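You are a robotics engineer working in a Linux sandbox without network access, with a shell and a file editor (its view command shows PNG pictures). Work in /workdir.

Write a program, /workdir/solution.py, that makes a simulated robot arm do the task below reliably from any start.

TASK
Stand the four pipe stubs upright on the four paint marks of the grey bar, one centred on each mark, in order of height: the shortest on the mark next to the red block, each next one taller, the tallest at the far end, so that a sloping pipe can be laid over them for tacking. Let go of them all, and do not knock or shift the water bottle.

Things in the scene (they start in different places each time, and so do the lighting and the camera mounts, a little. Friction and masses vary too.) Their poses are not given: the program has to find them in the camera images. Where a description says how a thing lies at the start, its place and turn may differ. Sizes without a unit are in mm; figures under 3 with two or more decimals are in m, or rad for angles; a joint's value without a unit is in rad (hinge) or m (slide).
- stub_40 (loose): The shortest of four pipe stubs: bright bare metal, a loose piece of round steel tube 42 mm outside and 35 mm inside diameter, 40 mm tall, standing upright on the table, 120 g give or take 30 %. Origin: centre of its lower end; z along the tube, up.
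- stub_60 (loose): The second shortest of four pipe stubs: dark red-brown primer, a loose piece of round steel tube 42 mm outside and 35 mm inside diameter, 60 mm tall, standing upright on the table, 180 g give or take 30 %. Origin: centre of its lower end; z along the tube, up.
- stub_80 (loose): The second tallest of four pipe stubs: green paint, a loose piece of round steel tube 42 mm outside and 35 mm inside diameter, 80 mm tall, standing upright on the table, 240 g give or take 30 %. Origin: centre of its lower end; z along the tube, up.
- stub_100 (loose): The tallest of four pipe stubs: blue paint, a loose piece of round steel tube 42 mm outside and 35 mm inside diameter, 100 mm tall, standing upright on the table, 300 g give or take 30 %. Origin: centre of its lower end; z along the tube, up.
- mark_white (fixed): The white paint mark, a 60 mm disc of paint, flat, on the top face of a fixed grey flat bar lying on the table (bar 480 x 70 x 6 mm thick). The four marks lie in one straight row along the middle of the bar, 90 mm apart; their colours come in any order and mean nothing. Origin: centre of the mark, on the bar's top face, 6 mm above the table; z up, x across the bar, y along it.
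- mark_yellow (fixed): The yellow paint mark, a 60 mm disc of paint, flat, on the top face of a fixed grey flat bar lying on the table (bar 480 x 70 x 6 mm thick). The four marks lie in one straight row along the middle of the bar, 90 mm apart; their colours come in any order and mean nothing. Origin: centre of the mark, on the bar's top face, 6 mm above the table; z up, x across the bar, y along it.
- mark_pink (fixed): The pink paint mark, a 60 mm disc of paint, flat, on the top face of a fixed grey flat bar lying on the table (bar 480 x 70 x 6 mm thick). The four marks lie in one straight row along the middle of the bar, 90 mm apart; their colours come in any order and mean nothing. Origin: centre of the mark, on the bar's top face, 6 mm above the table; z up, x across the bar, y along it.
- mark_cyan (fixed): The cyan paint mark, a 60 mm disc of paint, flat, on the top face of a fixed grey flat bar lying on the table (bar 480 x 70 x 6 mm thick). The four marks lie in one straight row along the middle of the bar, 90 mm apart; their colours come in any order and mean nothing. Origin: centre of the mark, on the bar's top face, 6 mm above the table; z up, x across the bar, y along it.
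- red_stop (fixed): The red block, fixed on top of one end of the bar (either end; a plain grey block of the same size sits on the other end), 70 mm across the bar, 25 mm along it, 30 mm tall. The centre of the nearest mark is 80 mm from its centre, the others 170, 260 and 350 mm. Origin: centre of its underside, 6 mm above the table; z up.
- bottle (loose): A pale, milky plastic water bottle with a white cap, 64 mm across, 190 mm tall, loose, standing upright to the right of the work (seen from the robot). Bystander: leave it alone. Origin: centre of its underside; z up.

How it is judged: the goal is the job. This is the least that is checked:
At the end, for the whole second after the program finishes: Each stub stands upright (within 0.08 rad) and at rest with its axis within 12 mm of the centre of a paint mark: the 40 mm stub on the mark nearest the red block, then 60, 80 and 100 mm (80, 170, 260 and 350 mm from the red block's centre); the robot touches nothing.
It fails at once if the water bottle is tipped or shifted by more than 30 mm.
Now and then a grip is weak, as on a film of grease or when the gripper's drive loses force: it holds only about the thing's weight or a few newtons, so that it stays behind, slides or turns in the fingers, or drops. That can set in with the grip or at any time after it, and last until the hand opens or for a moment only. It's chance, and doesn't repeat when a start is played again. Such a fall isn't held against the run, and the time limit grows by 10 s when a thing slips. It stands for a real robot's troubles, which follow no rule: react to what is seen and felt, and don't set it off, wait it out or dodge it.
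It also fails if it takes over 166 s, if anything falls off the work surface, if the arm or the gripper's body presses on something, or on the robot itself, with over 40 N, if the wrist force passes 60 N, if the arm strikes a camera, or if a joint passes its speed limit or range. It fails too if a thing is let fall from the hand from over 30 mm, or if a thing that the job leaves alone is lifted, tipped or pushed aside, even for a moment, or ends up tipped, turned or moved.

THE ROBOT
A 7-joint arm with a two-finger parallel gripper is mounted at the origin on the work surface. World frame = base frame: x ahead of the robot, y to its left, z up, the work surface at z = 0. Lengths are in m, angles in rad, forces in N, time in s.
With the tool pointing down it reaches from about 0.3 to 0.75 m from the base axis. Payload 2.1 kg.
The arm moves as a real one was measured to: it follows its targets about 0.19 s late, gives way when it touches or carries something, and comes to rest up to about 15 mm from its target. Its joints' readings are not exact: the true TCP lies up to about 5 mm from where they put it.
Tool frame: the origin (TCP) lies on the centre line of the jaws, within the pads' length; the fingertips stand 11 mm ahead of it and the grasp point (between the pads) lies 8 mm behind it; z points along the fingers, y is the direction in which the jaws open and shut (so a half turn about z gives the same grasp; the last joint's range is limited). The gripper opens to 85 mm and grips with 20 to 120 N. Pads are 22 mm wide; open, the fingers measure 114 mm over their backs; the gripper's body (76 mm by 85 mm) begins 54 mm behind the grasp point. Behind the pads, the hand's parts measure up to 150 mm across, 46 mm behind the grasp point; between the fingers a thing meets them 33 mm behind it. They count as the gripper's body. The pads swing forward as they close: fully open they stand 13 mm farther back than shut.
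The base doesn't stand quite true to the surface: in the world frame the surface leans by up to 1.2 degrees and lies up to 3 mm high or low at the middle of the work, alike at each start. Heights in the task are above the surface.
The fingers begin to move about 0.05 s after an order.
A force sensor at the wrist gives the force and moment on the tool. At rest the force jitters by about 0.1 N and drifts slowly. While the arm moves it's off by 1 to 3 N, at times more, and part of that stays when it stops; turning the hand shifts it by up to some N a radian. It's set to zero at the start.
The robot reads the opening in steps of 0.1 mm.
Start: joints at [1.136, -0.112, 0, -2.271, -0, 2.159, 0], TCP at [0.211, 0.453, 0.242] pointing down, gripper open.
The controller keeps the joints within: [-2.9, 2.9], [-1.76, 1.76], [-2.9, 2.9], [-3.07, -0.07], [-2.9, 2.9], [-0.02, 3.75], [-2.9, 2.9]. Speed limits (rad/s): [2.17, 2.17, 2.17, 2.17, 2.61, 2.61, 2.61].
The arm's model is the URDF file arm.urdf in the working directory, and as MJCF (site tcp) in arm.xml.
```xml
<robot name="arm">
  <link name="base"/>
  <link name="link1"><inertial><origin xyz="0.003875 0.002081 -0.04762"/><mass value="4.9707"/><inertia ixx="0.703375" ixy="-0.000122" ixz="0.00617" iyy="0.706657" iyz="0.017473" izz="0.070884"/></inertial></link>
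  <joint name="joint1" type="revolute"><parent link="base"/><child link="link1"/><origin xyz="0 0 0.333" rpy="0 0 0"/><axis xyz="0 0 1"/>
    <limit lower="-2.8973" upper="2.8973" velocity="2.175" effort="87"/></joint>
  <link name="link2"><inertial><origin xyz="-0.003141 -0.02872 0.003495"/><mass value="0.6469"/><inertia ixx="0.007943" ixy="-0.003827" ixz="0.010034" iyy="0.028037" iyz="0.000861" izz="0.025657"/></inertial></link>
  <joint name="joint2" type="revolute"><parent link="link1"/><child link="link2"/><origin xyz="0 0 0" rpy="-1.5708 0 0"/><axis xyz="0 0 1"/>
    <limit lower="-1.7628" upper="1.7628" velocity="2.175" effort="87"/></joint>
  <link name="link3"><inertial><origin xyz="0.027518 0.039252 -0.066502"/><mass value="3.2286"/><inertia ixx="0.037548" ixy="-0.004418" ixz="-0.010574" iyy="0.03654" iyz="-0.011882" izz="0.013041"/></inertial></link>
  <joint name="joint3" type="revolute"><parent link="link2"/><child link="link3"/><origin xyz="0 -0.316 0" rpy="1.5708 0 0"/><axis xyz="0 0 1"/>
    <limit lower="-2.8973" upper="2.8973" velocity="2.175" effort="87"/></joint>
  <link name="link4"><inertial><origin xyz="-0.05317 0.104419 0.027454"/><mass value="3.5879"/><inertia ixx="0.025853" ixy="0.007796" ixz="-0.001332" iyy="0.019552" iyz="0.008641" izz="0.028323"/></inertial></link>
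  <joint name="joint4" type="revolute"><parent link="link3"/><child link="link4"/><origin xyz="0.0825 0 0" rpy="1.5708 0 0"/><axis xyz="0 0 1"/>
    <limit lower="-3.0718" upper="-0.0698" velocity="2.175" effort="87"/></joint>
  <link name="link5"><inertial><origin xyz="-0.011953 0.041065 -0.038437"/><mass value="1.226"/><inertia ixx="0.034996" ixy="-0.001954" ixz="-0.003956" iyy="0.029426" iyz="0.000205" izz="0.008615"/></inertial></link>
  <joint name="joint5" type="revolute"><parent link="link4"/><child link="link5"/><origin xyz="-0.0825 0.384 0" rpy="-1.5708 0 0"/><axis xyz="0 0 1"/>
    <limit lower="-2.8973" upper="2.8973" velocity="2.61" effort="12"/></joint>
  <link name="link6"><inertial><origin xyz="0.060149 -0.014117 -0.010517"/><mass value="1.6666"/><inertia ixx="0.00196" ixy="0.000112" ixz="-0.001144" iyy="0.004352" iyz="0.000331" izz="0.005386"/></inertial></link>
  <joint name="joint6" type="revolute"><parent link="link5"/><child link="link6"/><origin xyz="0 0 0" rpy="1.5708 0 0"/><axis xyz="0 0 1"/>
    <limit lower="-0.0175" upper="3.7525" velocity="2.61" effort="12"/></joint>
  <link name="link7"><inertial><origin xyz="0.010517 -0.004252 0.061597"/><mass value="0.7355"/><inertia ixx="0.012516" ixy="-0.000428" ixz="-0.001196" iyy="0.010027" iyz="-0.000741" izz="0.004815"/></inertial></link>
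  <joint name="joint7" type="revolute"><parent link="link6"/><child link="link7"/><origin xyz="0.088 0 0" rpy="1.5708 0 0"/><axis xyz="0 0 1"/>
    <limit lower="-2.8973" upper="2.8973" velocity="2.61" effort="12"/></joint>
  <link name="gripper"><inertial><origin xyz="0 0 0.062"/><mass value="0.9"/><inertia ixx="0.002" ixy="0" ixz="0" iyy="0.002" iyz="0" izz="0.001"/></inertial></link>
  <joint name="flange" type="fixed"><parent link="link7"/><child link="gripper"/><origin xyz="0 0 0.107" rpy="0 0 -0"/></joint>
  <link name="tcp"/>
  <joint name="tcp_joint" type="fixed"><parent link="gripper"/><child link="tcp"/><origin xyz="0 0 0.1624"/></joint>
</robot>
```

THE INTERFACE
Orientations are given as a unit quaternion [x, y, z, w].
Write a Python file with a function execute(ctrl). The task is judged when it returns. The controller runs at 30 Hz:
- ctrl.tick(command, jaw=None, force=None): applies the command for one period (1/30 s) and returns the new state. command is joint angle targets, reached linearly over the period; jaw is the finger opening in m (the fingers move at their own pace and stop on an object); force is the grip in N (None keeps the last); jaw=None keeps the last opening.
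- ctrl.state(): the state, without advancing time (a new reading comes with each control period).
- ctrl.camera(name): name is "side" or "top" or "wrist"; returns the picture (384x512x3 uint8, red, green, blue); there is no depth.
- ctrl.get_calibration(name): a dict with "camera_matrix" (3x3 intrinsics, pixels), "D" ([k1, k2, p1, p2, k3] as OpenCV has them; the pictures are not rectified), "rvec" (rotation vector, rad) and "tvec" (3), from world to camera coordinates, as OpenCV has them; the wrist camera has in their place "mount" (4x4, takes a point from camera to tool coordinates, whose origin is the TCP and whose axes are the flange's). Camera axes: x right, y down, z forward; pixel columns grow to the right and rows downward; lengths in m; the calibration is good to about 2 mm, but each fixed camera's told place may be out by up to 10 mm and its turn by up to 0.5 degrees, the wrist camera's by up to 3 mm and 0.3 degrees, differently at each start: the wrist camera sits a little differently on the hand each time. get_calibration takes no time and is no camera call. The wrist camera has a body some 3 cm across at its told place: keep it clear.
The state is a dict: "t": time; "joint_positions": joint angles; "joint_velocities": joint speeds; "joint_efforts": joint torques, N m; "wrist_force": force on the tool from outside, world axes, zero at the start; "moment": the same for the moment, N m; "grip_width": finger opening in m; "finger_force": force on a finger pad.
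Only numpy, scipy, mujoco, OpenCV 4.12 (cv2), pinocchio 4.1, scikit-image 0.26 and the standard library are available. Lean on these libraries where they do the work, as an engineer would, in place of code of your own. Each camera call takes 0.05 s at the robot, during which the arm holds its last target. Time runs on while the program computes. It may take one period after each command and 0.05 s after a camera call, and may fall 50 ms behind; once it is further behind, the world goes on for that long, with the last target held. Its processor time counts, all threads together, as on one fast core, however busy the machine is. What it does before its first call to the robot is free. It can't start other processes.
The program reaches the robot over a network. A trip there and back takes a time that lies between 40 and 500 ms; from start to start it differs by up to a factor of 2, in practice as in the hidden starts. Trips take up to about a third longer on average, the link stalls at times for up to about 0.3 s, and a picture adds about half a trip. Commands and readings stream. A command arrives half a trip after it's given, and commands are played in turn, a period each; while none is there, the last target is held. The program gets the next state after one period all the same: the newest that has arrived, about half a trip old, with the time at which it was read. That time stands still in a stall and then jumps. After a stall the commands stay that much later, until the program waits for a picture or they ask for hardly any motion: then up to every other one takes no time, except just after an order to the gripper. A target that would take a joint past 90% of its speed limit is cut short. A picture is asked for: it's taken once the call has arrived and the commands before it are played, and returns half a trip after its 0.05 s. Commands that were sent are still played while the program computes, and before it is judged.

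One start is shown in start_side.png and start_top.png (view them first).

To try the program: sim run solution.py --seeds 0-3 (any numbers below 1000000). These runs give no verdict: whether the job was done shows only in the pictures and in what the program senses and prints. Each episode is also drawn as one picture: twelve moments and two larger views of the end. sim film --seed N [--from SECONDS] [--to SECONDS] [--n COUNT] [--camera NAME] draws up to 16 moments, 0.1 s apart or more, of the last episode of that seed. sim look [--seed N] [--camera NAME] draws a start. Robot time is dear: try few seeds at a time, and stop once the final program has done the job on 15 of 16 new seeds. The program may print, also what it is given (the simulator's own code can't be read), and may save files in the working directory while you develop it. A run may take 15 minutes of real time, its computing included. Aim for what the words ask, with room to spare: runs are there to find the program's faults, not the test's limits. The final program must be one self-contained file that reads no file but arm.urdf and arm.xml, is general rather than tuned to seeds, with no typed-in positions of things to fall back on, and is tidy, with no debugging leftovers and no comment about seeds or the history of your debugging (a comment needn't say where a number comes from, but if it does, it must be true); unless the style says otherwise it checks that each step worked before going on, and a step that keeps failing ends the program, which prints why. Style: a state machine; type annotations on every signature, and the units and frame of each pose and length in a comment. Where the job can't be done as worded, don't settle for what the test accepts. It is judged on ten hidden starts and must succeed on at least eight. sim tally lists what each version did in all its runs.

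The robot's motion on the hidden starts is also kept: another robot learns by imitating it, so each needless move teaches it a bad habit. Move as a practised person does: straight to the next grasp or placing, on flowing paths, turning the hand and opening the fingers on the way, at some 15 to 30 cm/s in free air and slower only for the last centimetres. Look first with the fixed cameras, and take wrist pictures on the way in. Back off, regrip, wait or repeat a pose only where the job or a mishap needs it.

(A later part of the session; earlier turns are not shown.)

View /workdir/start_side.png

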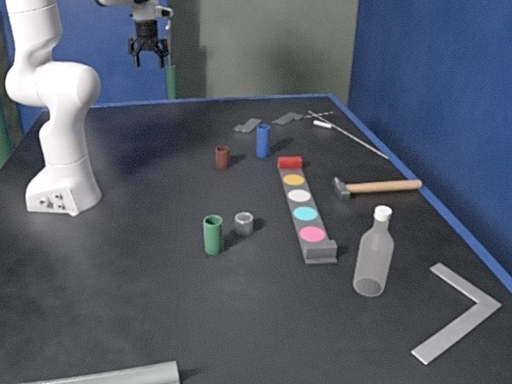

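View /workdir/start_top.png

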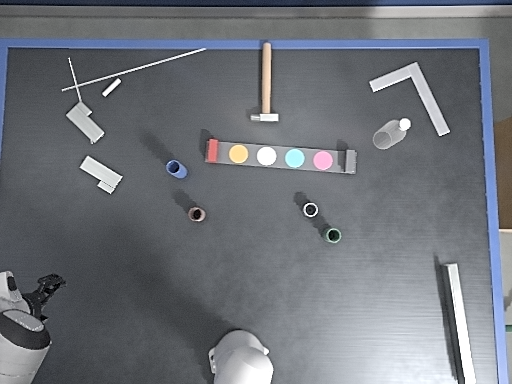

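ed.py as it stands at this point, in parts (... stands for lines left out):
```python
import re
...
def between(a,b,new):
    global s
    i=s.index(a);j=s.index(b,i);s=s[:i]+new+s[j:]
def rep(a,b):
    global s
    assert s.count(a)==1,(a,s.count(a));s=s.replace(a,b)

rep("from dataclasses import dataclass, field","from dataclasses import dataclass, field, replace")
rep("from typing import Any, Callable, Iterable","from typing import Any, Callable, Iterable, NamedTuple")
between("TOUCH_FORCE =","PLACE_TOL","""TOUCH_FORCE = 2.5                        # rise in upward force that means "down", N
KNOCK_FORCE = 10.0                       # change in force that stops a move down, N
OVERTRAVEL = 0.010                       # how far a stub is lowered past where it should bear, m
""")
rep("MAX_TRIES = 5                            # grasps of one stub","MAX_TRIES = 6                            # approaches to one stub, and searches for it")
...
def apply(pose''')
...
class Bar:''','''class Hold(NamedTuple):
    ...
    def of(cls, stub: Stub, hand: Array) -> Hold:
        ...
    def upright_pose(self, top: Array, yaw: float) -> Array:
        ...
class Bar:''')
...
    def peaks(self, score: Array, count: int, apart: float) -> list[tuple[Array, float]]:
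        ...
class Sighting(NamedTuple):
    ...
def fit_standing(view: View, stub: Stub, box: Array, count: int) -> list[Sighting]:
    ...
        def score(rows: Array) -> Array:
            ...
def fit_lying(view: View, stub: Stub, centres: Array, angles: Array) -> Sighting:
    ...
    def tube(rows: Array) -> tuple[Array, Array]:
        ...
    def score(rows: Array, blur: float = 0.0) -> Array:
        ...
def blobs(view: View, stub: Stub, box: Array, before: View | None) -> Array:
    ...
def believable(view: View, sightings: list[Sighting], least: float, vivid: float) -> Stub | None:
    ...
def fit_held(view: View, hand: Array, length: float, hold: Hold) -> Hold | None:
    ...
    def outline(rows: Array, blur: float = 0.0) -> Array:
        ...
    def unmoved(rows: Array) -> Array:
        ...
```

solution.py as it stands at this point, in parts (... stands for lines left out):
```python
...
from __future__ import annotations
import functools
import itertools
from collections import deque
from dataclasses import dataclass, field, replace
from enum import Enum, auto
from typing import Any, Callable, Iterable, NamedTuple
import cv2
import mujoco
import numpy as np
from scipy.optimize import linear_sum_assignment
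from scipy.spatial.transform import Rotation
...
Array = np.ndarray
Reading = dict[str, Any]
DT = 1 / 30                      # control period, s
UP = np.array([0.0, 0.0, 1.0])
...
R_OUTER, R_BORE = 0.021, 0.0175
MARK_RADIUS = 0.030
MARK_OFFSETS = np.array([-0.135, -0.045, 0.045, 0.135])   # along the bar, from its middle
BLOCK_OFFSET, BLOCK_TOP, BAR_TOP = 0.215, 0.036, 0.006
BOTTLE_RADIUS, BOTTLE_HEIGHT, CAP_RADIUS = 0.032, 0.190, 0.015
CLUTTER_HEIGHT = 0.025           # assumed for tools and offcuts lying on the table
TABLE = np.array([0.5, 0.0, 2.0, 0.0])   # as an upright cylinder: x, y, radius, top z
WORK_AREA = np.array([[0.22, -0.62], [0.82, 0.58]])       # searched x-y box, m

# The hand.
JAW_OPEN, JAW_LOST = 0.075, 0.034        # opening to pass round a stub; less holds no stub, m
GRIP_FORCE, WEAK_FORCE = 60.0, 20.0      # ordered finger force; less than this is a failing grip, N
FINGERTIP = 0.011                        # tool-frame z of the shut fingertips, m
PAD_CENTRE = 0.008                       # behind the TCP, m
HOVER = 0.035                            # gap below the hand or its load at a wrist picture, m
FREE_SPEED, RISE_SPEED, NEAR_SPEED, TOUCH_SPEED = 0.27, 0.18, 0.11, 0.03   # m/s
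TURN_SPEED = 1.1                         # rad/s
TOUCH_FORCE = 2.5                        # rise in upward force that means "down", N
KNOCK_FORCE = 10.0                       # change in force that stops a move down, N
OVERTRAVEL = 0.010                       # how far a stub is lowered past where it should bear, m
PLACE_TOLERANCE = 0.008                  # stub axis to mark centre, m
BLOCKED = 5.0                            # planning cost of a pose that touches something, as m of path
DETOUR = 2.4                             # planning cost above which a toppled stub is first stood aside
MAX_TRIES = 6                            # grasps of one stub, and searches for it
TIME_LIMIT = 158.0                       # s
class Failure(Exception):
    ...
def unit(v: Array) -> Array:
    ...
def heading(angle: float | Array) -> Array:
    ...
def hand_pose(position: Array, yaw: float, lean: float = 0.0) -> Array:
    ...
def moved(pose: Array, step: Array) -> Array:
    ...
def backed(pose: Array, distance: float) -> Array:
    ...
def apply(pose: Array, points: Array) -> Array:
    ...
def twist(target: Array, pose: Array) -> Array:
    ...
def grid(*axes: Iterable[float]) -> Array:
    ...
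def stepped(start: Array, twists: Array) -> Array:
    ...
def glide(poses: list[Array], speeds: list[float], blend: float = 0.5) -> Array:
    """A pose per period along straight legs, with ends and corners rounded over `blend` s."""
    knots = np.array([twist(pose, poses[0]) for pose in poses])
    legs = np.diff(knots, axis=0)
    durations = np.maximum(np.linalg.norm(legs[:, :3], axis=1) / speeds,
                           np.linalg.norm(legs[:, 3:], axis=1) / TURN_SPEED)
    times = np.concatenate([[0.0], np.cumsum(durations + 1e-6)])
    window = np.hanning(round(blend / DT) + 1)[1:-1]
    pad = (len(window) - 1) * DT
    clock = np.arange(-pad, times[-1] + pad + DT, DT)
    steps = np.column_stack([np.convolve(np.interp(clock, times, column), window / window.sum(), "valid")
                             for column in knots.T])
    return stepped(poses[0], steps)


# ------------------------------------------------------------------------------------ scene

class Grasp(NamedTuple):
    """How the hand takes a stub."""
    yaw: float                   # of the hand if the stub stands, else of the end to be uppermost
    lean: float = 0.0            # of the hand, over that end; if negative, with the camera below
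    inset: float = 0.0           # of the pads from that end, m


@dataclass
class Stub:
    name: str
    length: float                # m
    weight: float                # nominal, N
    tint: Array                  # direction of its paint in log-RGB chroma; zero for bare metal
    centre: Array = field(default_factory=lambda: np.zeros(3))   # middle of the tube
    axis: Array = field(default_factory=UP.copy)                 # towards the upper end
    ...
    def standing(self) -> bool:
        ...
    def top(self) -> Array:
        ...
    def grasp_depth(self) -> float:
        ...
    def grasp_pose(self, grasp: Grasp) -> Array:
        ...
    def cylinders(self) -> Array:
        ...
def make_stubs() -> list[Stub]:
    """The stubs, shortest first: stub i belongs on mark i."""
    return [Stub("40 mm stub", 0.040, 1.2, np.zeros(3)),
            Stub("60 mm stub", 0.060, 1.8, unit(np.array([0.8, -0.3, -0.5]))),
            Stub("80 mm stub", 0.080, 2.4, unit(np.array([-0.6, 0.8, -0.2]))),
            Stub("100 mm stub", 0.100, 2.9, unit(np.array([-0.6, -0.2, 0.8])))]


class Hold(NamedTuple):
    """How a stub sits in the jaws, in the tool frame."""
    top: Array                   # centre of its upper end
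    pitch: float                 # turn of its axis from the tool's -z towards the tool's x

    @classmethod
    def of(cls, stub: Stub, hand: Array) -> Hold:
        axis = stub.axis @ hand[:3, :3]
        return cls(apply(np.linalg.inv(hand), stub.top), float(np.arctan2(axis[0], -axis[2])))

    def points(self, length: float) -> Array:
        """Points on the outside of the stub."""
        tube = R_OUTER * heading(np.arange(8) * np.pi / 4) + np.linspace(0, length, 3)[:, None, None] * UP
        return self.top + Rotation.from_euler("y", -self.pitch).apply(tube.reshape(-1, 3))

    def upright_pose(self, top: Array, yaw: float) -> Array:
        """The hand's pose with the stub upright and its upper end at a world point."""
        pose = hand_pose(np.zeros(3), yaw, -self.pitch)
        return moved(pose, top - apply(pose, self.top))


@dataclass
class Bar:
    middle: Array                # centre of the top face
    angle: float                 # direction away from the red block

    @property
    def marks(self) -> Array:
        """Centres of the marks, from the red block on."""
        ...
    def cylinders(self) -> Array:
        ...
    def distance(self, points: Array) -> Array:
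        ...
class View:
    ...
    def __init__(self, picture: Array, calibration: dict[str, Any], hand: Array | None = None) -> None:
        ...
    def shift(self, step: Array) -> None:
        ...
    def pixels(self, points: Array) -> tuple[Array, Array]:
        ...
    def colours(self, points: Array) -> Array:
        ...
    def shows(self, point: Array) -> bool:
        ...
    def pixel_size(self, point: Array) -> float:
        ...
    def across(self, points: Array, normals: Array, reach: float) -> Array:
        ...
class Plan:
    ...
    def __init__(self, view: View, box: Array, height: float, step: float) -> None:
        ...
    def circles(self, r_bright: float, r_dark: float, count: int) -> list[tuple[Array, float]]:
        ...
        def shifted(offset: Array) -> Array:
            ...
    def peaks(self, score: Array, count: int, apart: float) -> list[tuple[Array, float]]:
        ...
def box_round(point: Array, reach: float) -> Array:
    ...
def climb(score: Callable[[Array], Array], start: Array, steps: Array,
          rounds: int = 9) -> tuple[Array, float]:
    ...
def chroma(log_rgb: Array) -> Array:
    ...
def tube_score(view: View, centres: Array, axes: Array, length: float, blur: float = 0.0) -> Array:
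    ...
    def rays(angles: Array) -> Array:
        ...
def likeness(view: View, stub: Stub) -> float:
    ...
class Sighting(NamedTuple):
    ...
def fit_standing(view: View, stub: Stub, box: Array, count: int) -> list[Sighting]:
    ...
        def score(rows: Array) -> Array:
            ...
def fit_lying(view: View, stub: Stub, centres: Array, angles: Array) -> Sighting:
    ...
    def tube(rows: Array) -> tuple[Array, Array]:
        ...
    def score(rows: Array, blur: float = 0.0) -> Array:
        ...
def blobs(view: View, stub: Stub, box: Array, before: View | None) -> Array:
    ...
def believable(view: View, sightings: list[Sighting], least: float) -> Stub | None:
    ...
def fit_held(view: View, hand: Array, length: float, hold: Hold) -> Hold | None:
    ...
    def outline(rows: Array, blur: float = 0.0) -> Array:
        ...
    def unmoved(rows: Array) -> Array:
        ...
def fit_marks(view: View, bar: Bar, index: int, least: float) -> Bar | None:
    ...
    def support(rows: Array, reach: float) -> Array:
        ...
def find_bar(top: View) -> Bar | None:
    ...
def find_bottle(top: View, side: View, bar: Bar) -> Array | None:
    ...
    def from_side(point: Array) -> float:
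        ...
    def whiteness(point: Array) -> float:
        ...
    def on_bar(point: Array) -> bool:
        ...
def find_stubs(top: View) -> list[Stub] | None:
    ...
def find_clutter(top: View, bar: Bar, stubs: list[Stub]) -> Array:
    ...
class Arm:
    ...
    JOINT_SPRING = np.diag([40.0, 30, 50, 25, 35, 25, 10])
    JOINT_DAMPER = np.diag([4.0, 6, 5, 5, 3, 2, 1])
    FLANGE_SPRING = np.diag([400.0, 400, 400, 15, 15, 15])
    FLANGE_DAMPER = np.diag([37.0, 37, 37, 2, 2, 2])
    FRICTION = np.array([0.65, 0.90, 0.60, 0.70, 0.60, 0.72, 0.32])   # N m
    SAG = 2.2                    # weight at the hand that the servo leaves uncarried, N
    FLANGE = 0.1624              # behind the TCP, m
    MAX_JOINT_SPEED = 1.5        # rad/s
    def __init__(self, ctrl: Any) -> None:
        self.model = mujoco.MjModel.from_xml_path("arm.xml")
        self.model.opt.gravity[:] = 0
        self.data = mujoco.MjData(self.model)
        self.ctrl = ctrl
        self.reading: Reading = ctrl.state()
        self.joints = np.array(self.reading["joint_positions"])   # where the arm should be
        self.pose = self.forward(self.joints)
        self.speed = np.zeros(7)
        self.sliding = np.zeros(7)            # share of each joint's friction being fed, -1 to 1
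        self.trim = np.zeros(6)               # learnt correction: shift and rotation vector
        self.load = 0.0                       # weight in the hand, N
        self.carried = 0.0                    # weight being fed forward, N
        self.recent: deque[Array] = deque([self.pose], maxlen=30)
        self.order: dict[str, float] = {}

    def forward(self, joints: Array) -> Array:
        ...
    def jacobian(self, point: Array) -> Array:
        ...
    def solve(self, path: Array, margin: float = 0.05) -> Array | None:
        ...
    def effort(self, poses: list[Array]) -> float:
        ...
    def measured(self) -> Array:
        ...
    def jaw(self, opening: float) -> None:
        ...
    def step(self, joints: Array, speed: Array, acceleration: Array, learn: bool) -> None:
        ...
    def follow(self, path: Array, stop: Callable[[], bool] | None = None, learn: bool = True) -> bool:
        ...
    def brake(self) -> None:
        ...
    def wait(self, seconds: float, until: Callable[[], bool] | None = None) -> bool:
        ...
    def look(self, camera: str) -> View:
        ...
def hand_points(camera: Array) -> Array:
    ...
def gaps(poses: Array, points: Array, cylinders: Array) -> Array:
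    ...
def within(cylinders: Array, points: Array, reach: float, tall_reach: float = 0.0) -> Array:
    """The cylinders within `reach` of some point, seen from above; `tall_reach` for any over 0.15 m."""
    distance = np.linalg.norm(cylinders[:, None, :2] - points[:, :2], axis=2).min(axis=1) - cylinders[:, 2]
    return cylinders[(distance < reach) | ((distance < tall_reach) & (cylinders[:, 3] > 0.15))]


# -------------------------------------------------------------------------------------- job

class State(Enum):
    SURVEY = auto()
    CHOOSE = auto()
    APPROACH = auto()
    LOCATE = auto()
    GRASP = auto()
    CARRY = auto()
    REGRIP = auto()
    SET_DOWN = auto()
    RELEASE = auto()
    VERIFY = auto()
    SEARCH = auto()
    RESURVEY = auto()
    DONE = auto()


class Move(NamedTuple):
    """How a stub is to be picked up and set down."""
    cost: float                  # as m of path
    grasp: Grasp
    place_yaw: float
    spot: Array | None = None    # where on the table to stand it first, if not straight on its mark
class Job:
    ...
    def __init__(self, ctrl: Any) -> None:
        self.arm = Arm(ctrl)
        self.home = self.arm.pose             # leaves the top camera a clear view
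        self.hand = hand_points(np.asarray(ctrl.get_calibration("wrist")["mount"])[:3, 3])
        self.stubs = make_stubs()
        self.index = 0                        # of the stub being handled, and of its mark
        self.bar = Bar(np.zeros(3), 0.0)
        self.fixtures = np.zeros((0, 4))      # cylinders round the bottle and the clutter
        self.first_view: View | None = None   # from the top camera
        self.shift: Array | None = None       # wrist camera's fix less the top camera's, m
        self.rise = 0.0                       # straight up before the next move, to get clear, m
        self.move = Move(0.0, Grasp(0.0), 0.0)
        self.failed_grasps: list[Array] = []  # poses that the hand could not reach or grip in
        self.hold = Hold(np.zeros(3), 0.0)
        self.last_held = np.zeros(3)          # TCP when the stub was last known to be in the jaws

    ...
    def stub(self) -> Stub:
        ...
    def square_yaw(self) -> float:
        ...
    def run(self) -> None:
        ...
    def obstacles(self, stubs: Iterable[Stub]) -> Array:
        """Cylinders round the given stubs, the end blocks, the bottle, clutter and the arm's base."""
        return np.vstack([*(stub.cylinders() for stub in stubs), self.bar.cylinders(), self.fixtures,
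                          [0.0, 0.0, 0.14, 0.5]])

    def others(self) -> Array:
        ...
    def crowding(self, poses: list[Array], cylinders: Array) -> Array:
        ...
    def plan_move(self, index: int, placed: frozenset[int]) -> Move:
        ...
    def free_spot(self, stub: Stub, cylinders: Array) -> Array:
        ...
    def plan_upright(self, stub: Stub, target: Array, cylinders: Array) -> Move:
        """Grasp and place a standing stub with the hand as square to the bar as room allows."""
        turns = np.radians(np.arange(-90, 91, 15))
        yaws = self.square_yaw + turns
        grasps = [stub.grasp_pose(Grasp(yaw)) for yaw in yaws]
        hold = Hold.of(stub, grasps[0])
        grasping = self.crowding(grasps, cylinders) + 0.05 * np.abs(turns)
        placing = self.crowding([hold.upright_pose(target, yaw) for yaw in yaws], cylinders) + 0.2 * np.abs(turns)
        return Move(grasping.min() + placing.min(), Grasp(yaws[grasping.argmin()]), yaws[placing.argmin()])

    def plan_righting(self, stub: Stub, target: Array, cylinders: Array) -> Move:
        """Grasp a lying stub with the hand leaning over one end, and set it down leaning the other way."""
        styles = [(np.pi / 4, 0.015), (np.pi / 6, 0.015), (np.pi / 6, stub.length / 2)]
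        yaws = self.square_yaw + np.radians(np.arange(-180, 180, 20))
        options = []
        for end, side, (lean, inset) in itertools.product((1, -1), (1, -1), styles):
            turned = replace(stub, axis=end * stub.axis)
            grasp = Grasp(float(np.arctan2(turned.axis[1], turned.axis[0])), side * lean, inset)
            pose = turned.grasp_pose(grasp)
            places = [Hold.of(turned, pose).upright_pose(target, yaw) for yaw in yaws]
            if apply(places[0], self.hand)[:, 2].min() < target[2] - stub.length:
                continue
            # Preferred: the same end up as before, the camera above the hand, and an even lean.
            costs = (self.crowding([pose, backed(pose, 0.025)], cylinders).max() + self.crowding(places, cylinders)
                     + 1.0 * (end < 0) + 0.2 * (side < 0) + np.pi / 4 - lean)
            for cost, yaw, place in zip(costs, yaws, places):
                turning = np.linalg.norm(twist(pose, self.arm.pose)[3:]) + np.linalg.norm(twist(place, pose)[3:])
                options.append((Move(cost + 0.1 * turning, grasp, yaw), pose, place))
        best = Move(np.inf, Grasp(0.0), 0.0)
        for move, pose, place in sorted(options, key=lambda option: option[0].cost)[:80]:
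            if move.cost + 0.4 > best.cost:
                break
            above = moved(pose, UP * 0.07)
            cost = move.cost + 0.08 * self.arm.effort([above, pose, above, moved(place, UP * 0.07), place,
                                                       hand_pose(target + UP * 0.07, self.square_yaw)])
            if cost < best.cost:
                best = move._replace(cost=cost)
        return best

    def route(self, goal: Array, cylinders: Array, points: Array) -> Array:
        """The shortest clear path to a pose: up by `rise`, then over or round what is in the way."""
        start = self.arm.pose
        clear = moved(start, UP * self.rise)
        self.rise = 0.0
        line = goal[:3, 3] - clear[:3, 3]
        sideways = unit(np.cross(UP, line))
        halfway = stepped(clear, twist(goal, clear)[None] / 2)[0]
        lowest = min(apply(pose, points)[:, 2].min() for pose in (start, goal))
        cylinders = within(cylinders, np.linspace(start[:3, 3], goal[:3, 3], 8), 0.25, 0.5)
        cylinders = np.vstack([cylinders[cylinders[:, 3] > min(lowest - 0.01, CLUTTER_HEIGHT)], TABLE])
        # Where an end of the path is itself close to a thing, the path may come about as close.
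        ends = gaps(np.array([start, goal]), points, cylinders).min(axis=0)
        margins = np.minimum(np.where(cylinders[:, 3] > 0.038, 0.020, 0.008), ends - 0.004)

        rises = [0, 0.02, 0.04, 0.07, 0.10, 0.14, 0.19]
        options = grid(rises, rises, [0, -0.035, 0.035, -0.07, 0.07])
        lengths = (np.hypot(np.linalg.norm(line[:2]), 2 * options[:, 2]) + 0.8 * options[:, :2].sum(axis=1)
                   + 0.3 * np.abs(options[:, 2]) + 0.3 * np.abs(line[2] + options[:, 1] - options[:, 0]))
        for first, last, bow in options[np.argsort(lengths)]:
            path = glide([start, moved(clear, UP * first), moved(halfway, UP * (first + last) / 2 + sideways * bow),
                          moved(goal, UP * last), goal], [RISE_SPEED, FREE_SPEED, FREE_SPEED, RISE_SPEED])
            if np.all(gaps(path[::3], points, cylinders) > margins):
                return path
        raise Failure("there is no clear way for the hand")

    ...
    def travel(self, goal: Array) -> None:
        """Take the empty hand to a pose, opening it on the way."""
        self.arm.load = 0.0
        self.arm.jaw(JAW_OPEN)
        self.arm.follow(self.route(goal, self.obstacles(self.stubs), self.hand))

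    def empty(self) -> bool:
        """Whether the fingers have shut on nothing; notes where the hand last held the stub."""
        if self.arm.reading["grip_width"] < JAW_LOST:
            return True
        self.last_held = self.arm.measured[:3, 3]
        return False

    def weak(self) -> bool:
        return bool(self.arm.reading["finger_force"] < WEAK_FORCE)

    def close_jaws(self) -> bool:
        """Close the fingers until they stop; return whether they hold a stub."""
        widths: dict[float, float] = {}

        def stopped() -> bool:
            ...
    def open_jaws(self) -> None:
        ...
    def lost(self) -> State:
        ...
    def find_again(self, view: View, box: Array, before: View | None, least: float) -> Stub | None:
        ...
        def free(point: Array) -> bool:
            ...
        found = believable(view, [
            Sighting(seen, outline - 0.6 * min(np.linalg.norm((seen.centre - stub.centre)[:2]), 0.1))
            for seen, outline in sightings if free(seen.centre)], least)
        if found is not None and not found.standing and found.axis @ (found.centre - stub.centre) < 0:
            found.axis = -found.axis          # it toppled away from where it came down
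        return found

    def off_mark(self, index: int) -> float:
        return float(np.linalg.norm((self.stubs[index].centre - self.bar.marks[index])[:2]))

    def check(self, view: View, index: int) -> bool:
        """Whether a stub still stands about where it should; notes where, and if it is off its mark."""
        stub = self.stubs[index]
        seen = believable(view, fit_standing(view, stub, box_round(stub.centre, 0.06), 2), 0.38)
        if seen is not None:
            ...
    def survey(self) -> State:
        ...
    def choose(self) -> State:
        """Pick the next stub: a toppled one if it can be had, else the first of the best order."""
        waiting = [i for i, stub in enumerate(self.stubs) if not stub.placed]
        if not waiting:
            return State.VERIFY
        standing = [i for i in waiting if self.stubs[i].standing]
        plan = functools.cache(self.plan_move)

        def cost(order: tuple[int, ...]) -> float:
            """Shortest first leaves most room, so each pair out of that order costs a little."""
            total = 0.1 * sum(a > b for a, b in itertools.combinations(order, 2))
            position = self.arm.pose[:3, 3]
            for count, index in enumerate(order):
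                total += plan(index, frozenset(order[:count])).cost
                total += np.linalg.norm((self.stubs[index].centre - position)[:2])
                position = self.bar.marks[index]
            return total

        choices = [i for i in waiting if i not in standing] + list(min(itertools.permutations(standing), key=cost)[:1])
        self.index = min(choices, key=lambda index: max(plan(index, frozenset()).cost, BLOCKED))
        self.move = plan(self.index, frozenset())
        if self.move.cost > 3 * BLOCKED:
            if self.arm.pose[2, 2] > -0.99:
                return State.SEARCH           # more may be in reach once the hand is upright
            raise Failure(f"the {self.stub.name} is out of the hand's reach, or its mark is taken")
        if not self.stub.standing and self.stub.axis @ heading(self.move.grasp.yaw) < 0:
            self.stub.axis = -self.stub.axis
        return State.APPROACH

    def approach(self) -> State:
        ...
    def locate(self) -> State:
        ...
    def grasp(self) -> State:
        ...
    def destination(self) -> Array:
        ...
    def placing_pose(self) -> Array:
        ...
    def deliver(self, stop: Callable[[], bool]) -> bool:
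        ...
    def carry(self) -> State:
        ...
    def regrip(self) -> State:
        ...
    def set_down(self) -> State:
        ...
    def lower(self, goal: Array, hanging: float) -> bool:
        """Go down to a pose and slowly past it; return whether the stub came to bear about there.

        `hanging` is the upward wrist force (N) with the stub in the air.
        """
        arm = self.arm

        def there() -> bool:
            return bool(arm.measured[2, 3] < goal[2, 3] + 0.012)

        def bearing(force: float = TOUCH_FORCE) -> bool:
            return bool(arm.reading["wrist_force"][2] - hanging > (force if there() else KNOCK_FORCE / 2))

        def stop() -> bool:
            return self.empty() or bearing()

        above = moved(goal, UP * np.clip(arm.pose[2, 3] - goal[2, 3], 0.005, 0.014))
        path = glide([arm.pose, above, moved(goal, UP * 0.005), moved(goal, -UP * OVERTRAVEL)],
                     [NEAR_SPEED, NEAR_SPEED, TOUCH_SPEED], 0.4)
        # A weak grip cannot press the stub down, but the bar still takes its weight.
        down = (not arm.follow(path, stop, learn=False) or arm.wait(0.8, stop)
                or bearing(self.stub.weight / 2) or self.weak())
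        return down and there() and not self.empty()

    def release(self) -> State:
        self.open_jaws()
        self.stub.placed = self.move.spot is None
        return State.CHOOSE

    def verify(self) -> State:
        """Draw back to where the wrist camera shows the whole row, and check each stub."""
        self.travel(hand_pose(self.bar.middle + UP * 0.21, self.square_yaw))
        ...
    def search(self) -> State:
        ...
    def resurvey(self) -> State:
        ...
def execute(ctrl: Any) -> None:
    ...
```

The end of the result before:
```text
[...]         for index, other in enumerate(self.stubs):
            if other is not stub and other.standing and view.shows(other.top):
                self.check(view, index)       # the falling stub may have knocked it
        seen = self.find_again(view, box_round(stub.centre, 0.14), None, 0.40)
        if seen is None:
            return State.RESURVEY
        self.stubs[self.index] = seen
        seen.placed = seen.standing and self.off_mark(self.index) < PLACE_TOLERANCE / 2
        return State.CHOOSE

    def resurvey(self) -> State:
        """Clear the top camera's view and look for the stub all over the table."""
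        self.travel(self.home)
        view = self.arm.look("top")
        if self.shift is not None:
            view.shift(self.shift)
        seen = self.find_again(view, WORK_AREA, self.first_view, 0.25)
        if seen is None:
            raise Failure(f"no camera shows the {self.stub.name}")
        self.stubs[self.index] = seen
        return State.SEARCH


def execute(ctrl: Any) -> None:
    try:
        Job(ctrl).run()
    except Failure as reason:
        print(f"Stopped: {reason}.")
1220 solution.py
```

```bash
cd /workdir; cat > ed7.py <<'E'
exec(open('ed.py').read().split('rep("from data')[0])
rep("            if np.all(gaps(path[::3], points, cylinders) > margins):","            if np.all(gaps(path[::3], points, cylinders) > margins) and self.arm.solve(path[::3], 0.08) is not None:")
rep('"""The shortest clear path to a pose: up by `rise`, then over or round what is in the way."""','''"""The shortest clear path to a pose: up by `rise`, then over or round what is in the way.

        `points` outline the hand and its load (tool frame, m).
        """''')
rep("        rises = [0, 0.02","        # Each option: extra height after the start, extra height before the goal, sideways bow (m).\n        rises = [0, 0.02")
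rep("        self.index = min(choices","        # The first of these that is not blocked, or else the least blocked.\n        self.index = min(choices")
rep("        styles = [(np.pi / 4, 0.015), (np.pi / 6, 0.015), (np.pi / 6, stub.length / 2)]","        styles = [(np.pi / 4, 0.015), (np.pi / 6, 0.015), (np.pi / 6, stub.length / 2)]   # lean (rad), inset (m)")
rep('''as square to the bar as room allows."""''','''as square to the bar as room allows.

        `target` is where the stub's upper end is to go (world frame, m).
        """''')
rep("self.fixtures,\n                          [0.0, 0.0, 0.14, 0.5]])","self.fixtures, BASE])")
between("TABLE = ","WORK_AREA","""TABLE = np.array([0.5, 0.0, 2.0, 0.0])   # as an upright cylinder: x, y, radius, top z (world frame, m)
BASE = np.array([0.0, 0.0, 0.14, 0.5])   # the arm's own base, likewise
""")
rep("# searched x-y box, m","# corners of the x-y box searched (world frame, m)")
rep("# leaves the top camera a clear view","# TCP pose that leaves the top camera a clear view, world frame")
rep("# cylinders round the bottle and the clutter","# cylinders round the bottle, then the clutter (world frame, m)")
rep("less the top camera's, m","less the top camera's (world frame, m)")
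rep("# poses that the hand could not reach or grip in","# TCP poses where a grasp failed, world frame")
rep("# TCP when the stub was last known to be in the jaws","# TCP when the stub was last known to be held (world frame, m)")
rep("# middle of the tube","# middle of the tube (world frame, m)")
rep("# towards the upper end","# unit vector to the upper end, world frame")
rep("# centre of the top face","# centre of the top face (world frame, m)")
rep("# direction away from the red block","# direction away from the red block, rad from world x")
rep("# centre of its upper end","# centre of its upper end, m")
rep("towards the tool's x\n","towards the tool's x, rad\n")
rep("    place_yaw: float\n","    place_yaw: float             # of the hand, rad from world x\n")
rep("# where on the table to stand it first, if not straight on its mark","# where to stand it first, if not on its mark (world frame, m)")
rep("# of the hand if the stub stands, else of the end to be uppermost","# of the hand if the stub stands, else of the end to be uppermost; rad from world x")
rep("# of the hand, over that end; if negative, with the camera below","# of the hand over that end, rad; if negative, with the camera below")
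rep("    def weak(self) -> bool:\n","    def weak(self) -> bool:\n        \"\"\"Whether the fingers have lost their force.\"\"\"\n")
rep("    def release(self) -> State:\n","    def release(self) -> State:\n        \"\"\"Let go of the stub that has come to bear.\"\"\"\n")
rep("    def off_mark(self, index: int) -> float:\n","    def off_mark(self, index: int) -> float:\n        \"\"\"Level distance of a stub from the centre of its mark, m.\"\"\"\n")
rep('"""Take the empty hand to a pose, opening','"""Take the empty hand to a TCP pose (world frame), opening')
rep('"""Go down to a pose and slowly past it; return whether the stub came to bear about there.','"""Go down to a TCP pose (world frame) and slowly past it; return whether the stub bears there.')
rep("# where the arm should be","# where the arm should be, rad")
rep("        self.pose = self.forward(self.joints)\n        self.speed = np.zeros(7)\n","        self.pose = self.forward(self.joints)                     # likewise its TCP, world frame\n        self.speed = np.zeros(7)                                  # rad/s\n")
rep("# learnt correction: shift and rotation vector","# learnt correction: shift (m) and turn (rad), world frame")
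open('solution.py','w').write(s)
E
python3 ed7.py; export OMP_NUM_THREADS=1; for i in 0 1 2 3; do python3 syn.py $((i*75)) $((i*75+75)) & done; wait; awk 'length>120' solution.py; sed -n '1,/^class Job/p' solution.py | head -420
```

```text
bad 0 T 26.26666666666713 vmax 0.7228561698805854 worst [0.32810322 0.32810322 0.35810332 0.40457958 0.40593946] choose 0.0949738120000001
9 1 there is no clear way for the hand [[0.56, 0.33], [0.31, -0.06], [0.45, -0.37], [0.3, 0.26]] [ 0.67 -0.06  0.01] 1
12 0 there is no clear way for the hand [[0.5, -0.33], [0.3, 0.02], [0.33, -0.21], [0.43, -0.05]] [0.59 0.13 0.01] 1
bad 2 T 25.49600000000044 vmax 0.8288849248921788 worst [0.3573762  0.37975952 0.38200857 0.38200867 0.38810367] choose 0.09960088699999936
120 1 there is no clear way for the hand [[0.59, 0.11], [0.31, -0.03], [0.4, -0.26], [0.47, -0.12]] [ 0.67 -0.13  0.01] 1
130 0 there is no clear way for the hand [[0.3, -0.0], [0.51, -0.42], [0.42, 0.2], [0.51, -0.28]] [ 0.62 -0.13  0.01] 0
bad 2 T 25.541777777778226 vmax 0.7934828794547523 worst [0.3310796  0.33710341 0.34716952 0.35810357 0.39100877] choose 0.12175643800000024
166 3 there is no clear way for the hand [[0.43, -0.3], [0.4, 0.35], [0.44, 0.16], [0.3, -0.02]] [ 0.65 -0.1   0.01] 3
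177 2 there is no clear way for the hand [[0.54, 0.32], [0.35, 0.1], [0.31, -0.06], [0.33, -0.15]] [ 0.62 -0.06  0.01] 2
209 1 there is no clear way for the hand [[0.33, -0.14], [0.55, 0.35], [0.31, 0.01], [0.37, 0.15]] [0.6  0.03 0.01] 2
bad 3 T 25.94488888888934 vmax 0.805903227447689 worst [0.32200843 0.32235988 0.34092944 0.3820085  0.3820086 ] choose 0.1240244989999999
"""Stand four pipe stubs on the paint marks of a bar, in order of height.

The fixed cameras give the layout. A wrist picture on the way in to each grasp and each
placing gives the last millimetres, and the wrist force tells when a stub is down.

Conventions: lengths in m, angles in rad, forces in N, times in s. Points and poses are in the
world (base) frame unless marked "tool frame" (origin at the TCP, z along the fingers, y along
the jaws' travel). A pose is a 4x4 matrix that takes tool coordinates to world coordinates.
"""
from __future__ import annotations

import functools
import itertools
from collections import deque
from dataclasses import dataclass, field, replace
from enum import Enum, auto
from typing import Any, Callable, Iterable, NamedTuple

import cv2
import mujoco
import numpy as np
from scipy.optimize import linear_sum_assignment
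from scipy.spatial.transform import Rotation

cv2.setNumThreads(1)
Array = np.ndarray
Reading = dict[str, Any]

DT = 1 / 30                      # control period, s
UP = np.array([0.0, 0.0, 1.0])

# The things' sizes, m.
R_OUTER, R_BORE = 0.021, 0.0175
MARK_RADIUS = 0.030
MARK_OFFSETS = np.array([-0.135, -0.045, 0.045, 0.135])   # along the bar, from its middle
BLOCK_OFFSET, BLOCK_TOP, BAR_TOP = 0.215, 0.036, 0.006
BOTTLE_RADIUS, BOTTLE_HEIGHT, CAP_RADIUS = 0.032, 0.190, 0.015
CLUTTER_HEIGHT = 0.025           # assumed for tools and offcuts lying on the table
TABLE = np.array([0.5, 0.0, 2.0, 0.0])   # as an upright cylinder: x, y, radius, top z (world frame, m)
BASE = np.array([0.0, 0.0, 0.14, 0.5])   # the arm's own base, likewise
WORK_AREA = np.array([[0.22, -0.62], [0.82, 0.58]])       # corners of the x-y box searched (world frame, m)

# The hand.
JAW_OPEN, JAW_LOST = 0.075, 0.034        # opening to pass round a stub; less holds no stub, m
GRIP_FORCE, WEAK_FORCE = 60.0, 20.0      # ordered finger force; less than this is a failing grip, N
FINGERTIP = 0.011                        # tool-frame z of the shut fingertips, m
PAD_CENTRE = 0.008                       # behind the TCP, m
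HOVER = 0.035                            # gap below the hand or its load at a wrist picture, m
FREE_SPEED, RISE_SPEED, NEAR_SPEED, TOUCH_SPEED = 0.27, 0.18, 0.11, 0.03   # m/s
TURN_SPEED = 1.1                         # rad/s
TOUCH_FORCE = 2.5                        # rise in upward force that means "down", N
KNOCK_FORCE = 10.0                       # change in force that stops a move down, N
OVERTRAVEL = 0.010                       # how far a stub is lowered past where it should bear, m
PLACE_TOLERANCE = 0.008                  # stub axis to mark centre, m
BLOCKED = 5.0                            # planning cost of a pose that touches something, as m of path
DETOUR = 2.4                             # planning cost above which a toppled stub is first stood aside
MAX_TRIES = 6                            # grasps of one stub, and searches for it
TIME_LIMIT = 158.0                       # s


class Failure(Exception):
    """A step cannot be done; the message says why."""


# --------------------------------------------------------------------------------- geometry

def unit(v: Array) -> Array:
    return v / np.maximum(np.linalg.norm(v, axis=-1, keepdims=True), 1e-9)


def heading(angle: float | Array) -> Array:
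    """Level unit vector(s) at an angle from x about z."""
    return np.stack([np.cos(angle), np.sin(angle), np.zeros_like(angle)], axis=-1)


def hand_pose(position: Array, yaw: float, lean: float = 0.0) -> Array:
    """Hand pointing down with tool x at `yaw`, then leaning its wrist towards tool x."""
    pose = np.eye(4)
    pose[:3, :3] = Rotation.from_euler("ZYX", [yaw, lean, np.pi]).as_matrix()
    pose[:3, 3] = position
    return pose


def moved(pose: Array, step: Array) -> Array:
    """The pose shifted by a world-frame step."""
    result = pose.copy()
    result[:3, 3] += step
    return result


def backed(pose: Array, distance: float) -> Array:
    """The pose drawn back along the fingers."""
    return moved(pose, -distance * pose[:3, 2])


def apply(pose: Array, points: Array) -> Array:
    return points @ pose[:3, :3].T + pose[:3, 3]


def twist(target: Array, pose: Array) -> Array:
    """World-frame shift (m) and rotation vector (rad) that take `pose` to `target`."""
    turn = cv2.Rodrigues(target[:3, :3] @ pose[:3, :3].T)[0].ravel()
    return np.concatenate([target[:3, 3] - pose[:3, 3], turn])


def grid(*axes: Iterable[float]) -> Array:
    """Every combination of the axes' values, one per row."""
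    return np.stack(np.meshgrid(*axes, indexing="ij"), axis=-1).reshape(-1, len(axes))


def stepped(start: Array, twists: Array) -> Array:
    """The poses that each of several twists makes of `start`."""
    poses = np.tile(start, (len(twists), 1, 1))
    poses[:, :3, 3] += twists[:, :3]
    poses[:, :3, :3] = Rotation.from_rotvec(twists[:, 3:]).as_matrix() @ start[:3, :3]
    return poses


def glide(poses: list[Array], speeds: list[float], blend: float = 0.5) -> Array:
    """A pose per period along straight legs, with ends and corners rounded over `blend` s."""
    knots = np.array([twist(pose, poses[0]) for pose in poses])
    legs = np.diff(knots, axis=0)
    durations = np.maximum(np.linalg.norm(legs[:, :3], axis=1) / speeds,
                           np.linalg.norm(legs[:, 3:], axis=1) / TURN_SPEED)
    times = np.concatenate([[0.0], np.cumsum(durations + 1e-6)])
    window = np.hanning(round(blend / DT) + 1)[1:-1]
    pad = (len(window) - 1) * DT
    clock = np.arange(-pad, times[-1] + pad + DT, DT)
    steps = np.column_stack([np.convolve(np.interp(clock, times, column), window / window.sum(), "valid")
                             for column in knots.T])
    return stepped(poses[0], steps)


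# ------------------------------------------------------------------------------------ scene

class Grasp(NamedTuple):
    """How the hand takes a stub."""
    yaw: float                   # of the hand if the stub stands, else of the end to be uppermost; rad from world x
    lean: float = 0.0            # of the hand over that end, rad; if negative, with the camera below
    inset: float = 0.0           # of the pads from that end, m


@dataclass
class Stub:
    name: str
    length: float                # m
    weight: float                # nominal, N
    tint: Array                  # direction of its paint in log-RGB chroma; zero for bare metal
    centre: Array = field(default_factory=lambda: np.zeros(3))   # middle of the tube (world frame, m)
    axis: Array = field(default_factory=UP.copy)                 # unit vector to the upper end, world frame
    placed: bool = False
    tries: int = 0
    searches: int = 0

    @property
    def standing(self) -> bool:
        return bool(self.axis[2] > 0.9)

    @property
    def top(self) -> Array:
        return self.centre + self.axis * self.length / 2

    @property
    def grasp_depth(self) -> float:
        """TCP below the upper end, m; the fingertips stay well off the table."""
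        return min(0.028, self.length - 0.020)

    def grasp_pose(self, grasp: Grasp) -> Array:
        """The hand's pose round the stub; if it lies, the pads sit a little above its axis."""
        if self.standing:
            return hand_pose(self.top - UP * self.grasp_depth, grasp.yaw)
        yaw = np.arctan2(self.axis[1], self.axis[0]) + (np.pi if grasp.lean < 0 else 0)
        return backed(hand_pose(self.top - grasp.inset * self.axis + 0.006 * UP, yaw, grasp.lean), -PAD_CENTRE)

    def cylinders(self) -> Array:
        """Upright cylinders (x, y, radius, top z) that cover the stub."""
        if self.standing:
            return np.array([[*self.centre[:2], R_OUTER, self.top[2]]])
        spots = self.centre + np.outer(np.linspace(-1, 1, 3) * (self.length / 2 - 0.012), self.axis)
        return np.array([[x, y, R_OUTER + 0.004, z + R_OUTER] for x, y, z in spots])


def make_stubs() -> list[Stub]:
    """The stubs, shortest first: stub i belongs on mark i."""
    return [Stub("40 mm stub", 0.040, 1.2, np.zeros(3)),
            Stub("60 mm stub", 0.060, 1.8, unit(np.array([0.8, -0.3, -0.5]))),
            Stub("80 mm stub", 0.080, 2.4, unit(np.array([-0.6, 0.8, -0.2]))),
            Stub("100 mm stub", 0.100, 2.9, unit(np.array([-0.6, -0.2, 0.8])))]


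class Hold(NamedTuple):
    """How a stub sits in the jaws, in the tool frame."""
    top: Array                   # centre of its upper end, m
    pitch: float                 # turn of its axis from the tool's -z towards the tool's x, rad

    @classmethod
    def of(cls, stub: Stub, hand: Array) -> Hold:
        axis = stub.axis @ hand[:3, :3]
        return cls(apply(np.linalg.inv(hand), stub.top), float(np.arctan2(axis[0], -axis[2])))

    def points(self, length: float) -> Array:
        """Points on the outside of the stub."""
        tube = R_OUTER * heading(np.arange(8) * np.pi / 4) + np.linspace(0, length, 3)[:, None, None] * UP
        return self.top + Rotation.from_euler("y", -self.pitch).apply(tube.reshape(-1, 3))

    def upright_pose(self, top: Array, yaw: float) -> Array:
        """The hand's pose with the stub upright and its upper end at a world point."""
        pose = hand_pose(np.zeros(3), yaw, -self.pitch)
        return moved(pose, top - apply(pose, self.top))


@dataclass
class Bar:
    middle: Array                # centre of the top face (world frame, m)
    angle: float                 # direction away from the red block, rad from world x

    @property
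    def marks(self) -> Array:
        """Centres of the marks, from the red block on."""
        return self.middle + np.outer(MARK_OFFSETS, heading(self.angle))

    def cylinders(self) -> Array:
        """Upright cylinders (x, y, radius, top z) that cover the two end blocks."""
        spots = grid([-BLOCK_OFFSET, BLOCK_OFFSET], np.linspace(-0.025, 0.025, 4)) @ np.array(
            [heading(self.angle), heading(self.angle + np.pi / 2)]) + self.middle
        return np.array([[x, y, 0.015, z + BLOCK_TOP - BAR_TOP] for x, y, z in spots])

    def distance(self, points: Array) -> Array:
        """Level distance of points from the bar's outline, 0 on the bar."""
        axes = np.array([heading(self.angle), heading(self.angle + np.pi / 2)])[:, :2]
        local = np.abs((points[..., :2] - self.middle[:2]) @ axes.T)
        return np.linalg.norm(np.maximum(local - [0.240, 0.035], 0), axis=-1)


# ----------------------------------------------------------------------------------- vision

class View:
    """A picture, with the means to look world points up in it."""

    def __init__(self, picture: Array, calibration: dict[str, Any], hand: Array | None = None) -> None:
        """`hand` is the tool's pose when the wrist camera took the picture."""
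        if hand is None:
            self.to_camera = np.eye(4)
            self.to_camera[:3, :3] = Rotation.from_rotvec(np.array(calibration["rvec"])).as_matrix()
            self.to_camera[:3, 3] = calibration["tvec"]
        else:
            self.to_camera = np.linalg.inv(hand @ np.asarray(calibration["mount"]))
        self.vivid = 0.06 if hand is None else 0.14       # chroma that counts as paint
        self.clear_rows = len(picture) if hand is None else 0.7 * len(picture)   # above the fingers
        self.eye = np.linalg.inv(self.to_camera)[:3, 3]
        self.matrix = np.asarray(calibration["camera_matrix"])
        self.radial = np.asarray(calibration["D"])[[0, 1, 4]]
        self.log = np.log(cv2.GaussianBlur(picture.astype(np.float32), (0, 0), 0.7) + 20)
        self.cast = np.median(chroma(self.log[::8, ::8]), axis=(0, 1))    # chroma of the table

    def shift(self, step: Array) -> None:
        """Correct the camera's place by a world-frame step."""
        self.eye = self.eye + step
        self.to_camera[:3, 3] -= self.to_camera[:3, :3] @ step

    def pixels(self, points: Array) -> tuple[Array, Array]:
        """Columns and rows of world points."""
        x, y, z = self.to_camera[:3, :3] @ points.reshape(-1, 3).T + self.to_camera[:3, 3:]
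        x, y = x / z, y / z
        r2 = np.minimum(x * x + y * y, 1.5)
        gain = 1 + r2 * (self.radial[0] + r2 * (self.radial[1] + r2 * self.radial[2]))
        return ((self.matrix[0, 0] * x * gain + self.matrix[0, 2]).reshape(points.shape[:-1]),
                (self.matrix[1, 1] * y * gain + self.matrix[1, 2]).reshape(points.shape[:-1]))

    def colours(self, points: Array) -> Array:
        """Log-RGB at an (m, n, 3) array of world points."""
        columns, rows = self.pixels(points)
        return cv2.remap(self.log, columns.astype(np.float32), rows.astype(np.float32),
                         cv2.INTER_LINEAR, borderMode=cv2.BORDER_REPLICATE)

    def shows(self, point: Array) -> bool:
        column, row = self.pixels(point)
        return bool(0 < column < self.log.shape[1] and 0 < row < self.clear_rows)

    def pixel_size(self, point: Array) -> float:
        """Width of a pixel at a world point, m."""
        return float(apply(self.to_camera, point)[2] / self.matrix[0, 0])

    def across(self, points: Array, normals: Array, reach: float) -> Array:
        """Log-RGB `reach` m behind edge points less that as far ahead along their normals."""
        return self.colours(points - reach * normals) - self.colours(points + reach * normals)


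class Plan:
    """A picture resampled on a level plane: rows run along x and columns along y."""

    def __init__(self, view: View, box: Array, height: float, step: float) -> None:
        """`box` holds the lowest and the highest x-y corner; `step` is the cell size, m."""
        xs, ys = (np.arange(low, high, step) for low, high in box.T)
        self.step = step
        self.points = grid(xs, ys, [height]).reshape(len(xs), len(ys), 3)
        self.log = view.colours(self.points)

    def circles(self, r_bright: float, r_dark: float, count: int) -> list[tuple[Array, float]]:
        """Centres and scores of the best spots that are brighter at one radius than at another."""
        grey = np.maximum.reduce(cv2.split(self.log))

        def shifted(offset: Array) -> Array:
            shift = np.array([[1, 0, offset[1] / self.step], [0, 1, offset[0] / self.step]])
            return cv2.warpAffine(grey, shift, grey.shape[::-1], borderMode=cv2.BORDER_REPLICATE)

        contrast = np.array([shifted(ray * r_bright) - shifted(ray * r_dark)
                             for ray in heading(np.arange(12) * np.pi / 6)])
        return self.peaks(contrast.mean(axis=0) - contrast.std(axis=0), count, r_bright)

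    def peaks(self, score: Array, count: int, apart: float) -> list[tuple[Array, float]]:
        """Points and values of a score map's highest peaks, at least `apart` m from each other."""
        score, found = score.copy(), []
        for _ in range(count):
            _, best, _, (column, row) = cv2.minMaxLoc(score)
            found.append((self.points[row, column], best))
            cv2.circle(score, (column, row), round(apart / self.step), -9.0, -1)
        return found


def box_round(point: Array, reach: float) -> Array:
    return np.array([point[:2] - reach, point[:2] + reach])


def climb(score: Callable[[Array], Array], start: Array, steps: Array,
          rounds: int = 9) -> tuple[Array, float]:
    """Maximise a score that rates many parameter rows at once, by a shrinking pattern search."""
    pattern = grid(*[[0, -1, 1]] * len(start))
    for _ in range(rounds):
        rows = start + pattern * steps
        scores = score(rows)
        start, steps = rows[scores.argmax()], steps * 0.72
    return start, float(scores.max())


def chroma(log_rgb: Array) -> Array:
    return log_rgb - log_rgb.mean(axis=-1, keepdims=True)


def tube_score(view: View, centres: Array, axes: Array, length: float, blur: float = 0.0) -> Array:
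    """For each guess of a tube's pose, how well its outline lies within `blur` m of edges (0 to 1)."""
    sight = view.eye - centres
    along = np.sum(sight * axes, axis=1, keepdims=True)
    front = unit(sight - along * axes)[:, None]
    side = np.cross(axes[:, None], front)
    limb = np.arccos(R_OUTER / np.maximum(np.sum(sight[:, None] * front, axis=2), R_OUTER))
    near = (np.where(along > 0, axes, -axes) * length / 2)[:, None]
    open_end = np.abs(along) > length / 2 + 0.025

    def rays(angles: Array) -> Array:
        return np.cos(angles)[..., None] * front + np.sin(angles)[..., None] * side

    angles = (np.arange(20)[None] - 9.5) * np.pi / 10
    ring, arc = rays(angles), rays(limb * np.linspace(-0.85, 0.85, 8))
    flanks = rays(limb * np.repeat([-1, 1], 5))
    stations = np.tile(np.linspace(-0.8, 0.8, 5), 2)[:, None]
    outward = unit(near)
    points = np.concatenate([near + R_OUTER * ring, near + R_BORE * ring, R_OUTER * arc - near,
                             R_OUTER * flanks + stations * near], axis=1) + centres[:, None]
    tangents = np.concatenate([np.cross(outward, ring)] * 2 + [np.cross(outward, arc),
                              np.broadcast_to(outward, flanks.shape)], axis=1)
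    normals = unit(np.cross(tangents, points - view.eye))
    seen = np.concatenate([open_end | (np.abs(angles) < limb), np.repeat(open_end, 20, axis=1),
                           np.repeat(limb > 0.3, 18, axis=1)], axis=1)
    contrast = np.abs(view.across(points, normals, max(view.pixel_size(centres[0]), blur))) @ np.ones(3) / 3
    return np.sum(seen * contrast / (contrast + 0.15), axis=1) / seen.sum(axis=1)


def likeness(view: View, stub: Stub) -> float:
    """How well the colour at a stub's place suits it, from -1 to 1."""
    if stub.standing:
        spots = stub.top + 0.0192 * heading(np.arange(16) * np.pi / 8)
    else:
        spots = (stub.centre + grid(*[[-0.007, 0.007]] * 3)
                 + np.linspace(-0.25, 0.25, 5)[:, None, None] * stub.length * stub.axis)
    tint = np.median(chroma(view.colours(spots.reshape(1, -1, 3))), axis=(0, 1)) - view.cast
    strength = min(np.linalg.norm(tint) / view.vivid, 1.0)
    return float(unit(tint) @ stub.tint * strength if stub.tint.any() else 1 - strength)


class Sighting(NamedTuple):
    stub: Stub                   # with the pose that was seen
    outline: float               # share of its outline that lies on edges


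def fit_standing(view: View, stub: Stub, box: Array, count: int) -> list[Sighting]:
    """The stub fitted upright at its supposed place, and at the most ring-like spots in an x-y box."""
    plan = Plan(view, box, stub.top[2], np.clip(view.pixel_size(stub.top), 0.001, 0.002))
    sightings = []
    for rim in [stub.top] + [point for point, _ in plan.circles(0.0192, 0.0145, count)]:
        basis = np.array([[1, 0, 0], [0, 1, 0], (rim - view.eye) / (rim - view.eye)[2]])
        start = rim - UP * stub.length / 2

        def score(rows: Array) -> Array:
            """Rows hold shifts along x, y and the line of sight."""
            return (tube_score(view, start + rows @ basis, np.tile(UP, (len(rows), 1)), stub.length)
                    - (rows[:, 2] / 0.045) ** 2)

        rows = grid(*[np.arange(-4, 5) * 0.0012] * 2, [-0.005, 0, 0.005])
        shift, outline = climb(score, rows[score(rows).argmax()], np.array([0.0006, 0.0006, 0.0025]), 6)
        sightings.append(Sighting(replace(stub, centre=start + shift @ basis, axis=UP), outline))
    return sightings


def fit_lying(view: View, stub: Stub, centres: Array, angles: Array) -> Sighting:
    """The stub fitted on its side, near one of the given centres and directions."""
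    def tube(rows: Array) -> tuple[Array, Array]:
        """Rows hold the centre, and the axis's direction and slope."""
        return rows[:, :3], unit(heading(rows[:, 3]) + rows[:, 4:] * UP)

    def score(rows: Array, blur: float = 0.0) -> Array:
        return (tube_score(view, *tube(rows), stub.length, blur)
                - ((rows[:, 2] - centres[0, 2]) / 0.045) ** 2 - rows[:, 4] ** 2)

    near = grid(*[np.arange(-3, 4) * 0.004] * 2, [0], angles, [0])
    rows = (np.pad(centres, ((0, 0), (0, 2)))[:, None] + near).reshape(-1, 5)
    fits = [climb(score, row, np.array([0.0013, 0.0013, 0.002, 0.04, 0.02]))
            for row in rows[np.argsort(-score(rows, 0.0025))[:4]]]
    best, outline = max(fits, key=lambda fit: fit[1])
    centre, axis = tube(best[None])
```

```bash
cd /workdir; sed -i 's/self.arm.solve(path\[::3\], 0.08)/self.arm.solve(path[::3], 0.055)/' solution.py; awk 'length>120' solution.py; grep -c DEV solution.py; sim run solution.py --seeds 100-103
```

```text
0
seed 100: ran (33.24 s, 0.2 s of it while the program computed)
  peaks (forces smoothed over 0.04 s; joint_speed as a share of its limit): {'wrist_N': 7.45, 'joint_speed': 0.58}
  printed:
    The 40 mm stub stands 0.9 mm from its mark's centre.
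    The 60 mm stub stands 1.0 mm from its mark's centre.
    The 80 mm stub stands 2.7 mm from its mark's centre.
    The 100 mm stub stands 1.1 mm from its mark's centre.
seed 101: ran (35.14 s, 0.17 s of it while the program computed)
  peaks (forces smoothed over 0.04 s; joint_speed as a share of its limit): {'wrist_N': 7.18, 'joint_speed': 0.41}
  printed:
    The 40 mm stub stands 1.6 mm from its mark's centre.
    The 60 mm stub stands 2.9 mm from its mark's centre.
    The 80 mm stub stands 3.6 mm from its mark's centre.
    The 100 mm stub stands 2.5 mm from its mark's centre.
seed 102: ran (41.0 s, 0.16 s of it while the program computed)
  peaks (forces smoothed over 0.04 s; joint_speed as a share of its limit): {'wrist_N': 7.31, 'joint_speed': 0.56}
  printed:
    The grip on the 60 mm stub has gone weak.
    The 40 mm stub stands 3.3 mm from its mark's centre.
    The 60 mm stub stands 2.4 mm from its mark's centre.
    The 80 mm stub stands 1.6 mm from its mark's centre.
    The 100 mm stub stands 0.5 mm from its mark's centre.
seed 103: ran (38.82 s, 0.19 s of it while the program computed)
  peaks (forces smoothed over 0.04 s; joint_speed as a share of its limit): {'wrist_N': 7.73, 'joint_speed': 0.48}
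  printed:
    The grip on the 60 mm stub has gone weak.
    The 40 mm stub stands 1.4 mm from its mark's centre.
    The 60 mm stub stands 2.2 mm from its mark's centre.
    The 80 mm stub stands 2.5 mm from its mark's centre.
    The 100 mm stub stands 1.9 mm from its mark's centre.
seed 100 drawn, picture: /workdir/pics/film_36_100.png
seed 101 drawn, picture: /workdir/pics/film_36_101.png
seed 102 drawn, picture: /workdir/pics/film_36_102.png
seed 103 drawn, picture: /workdir/pics/film_36_103.png
4 run
```

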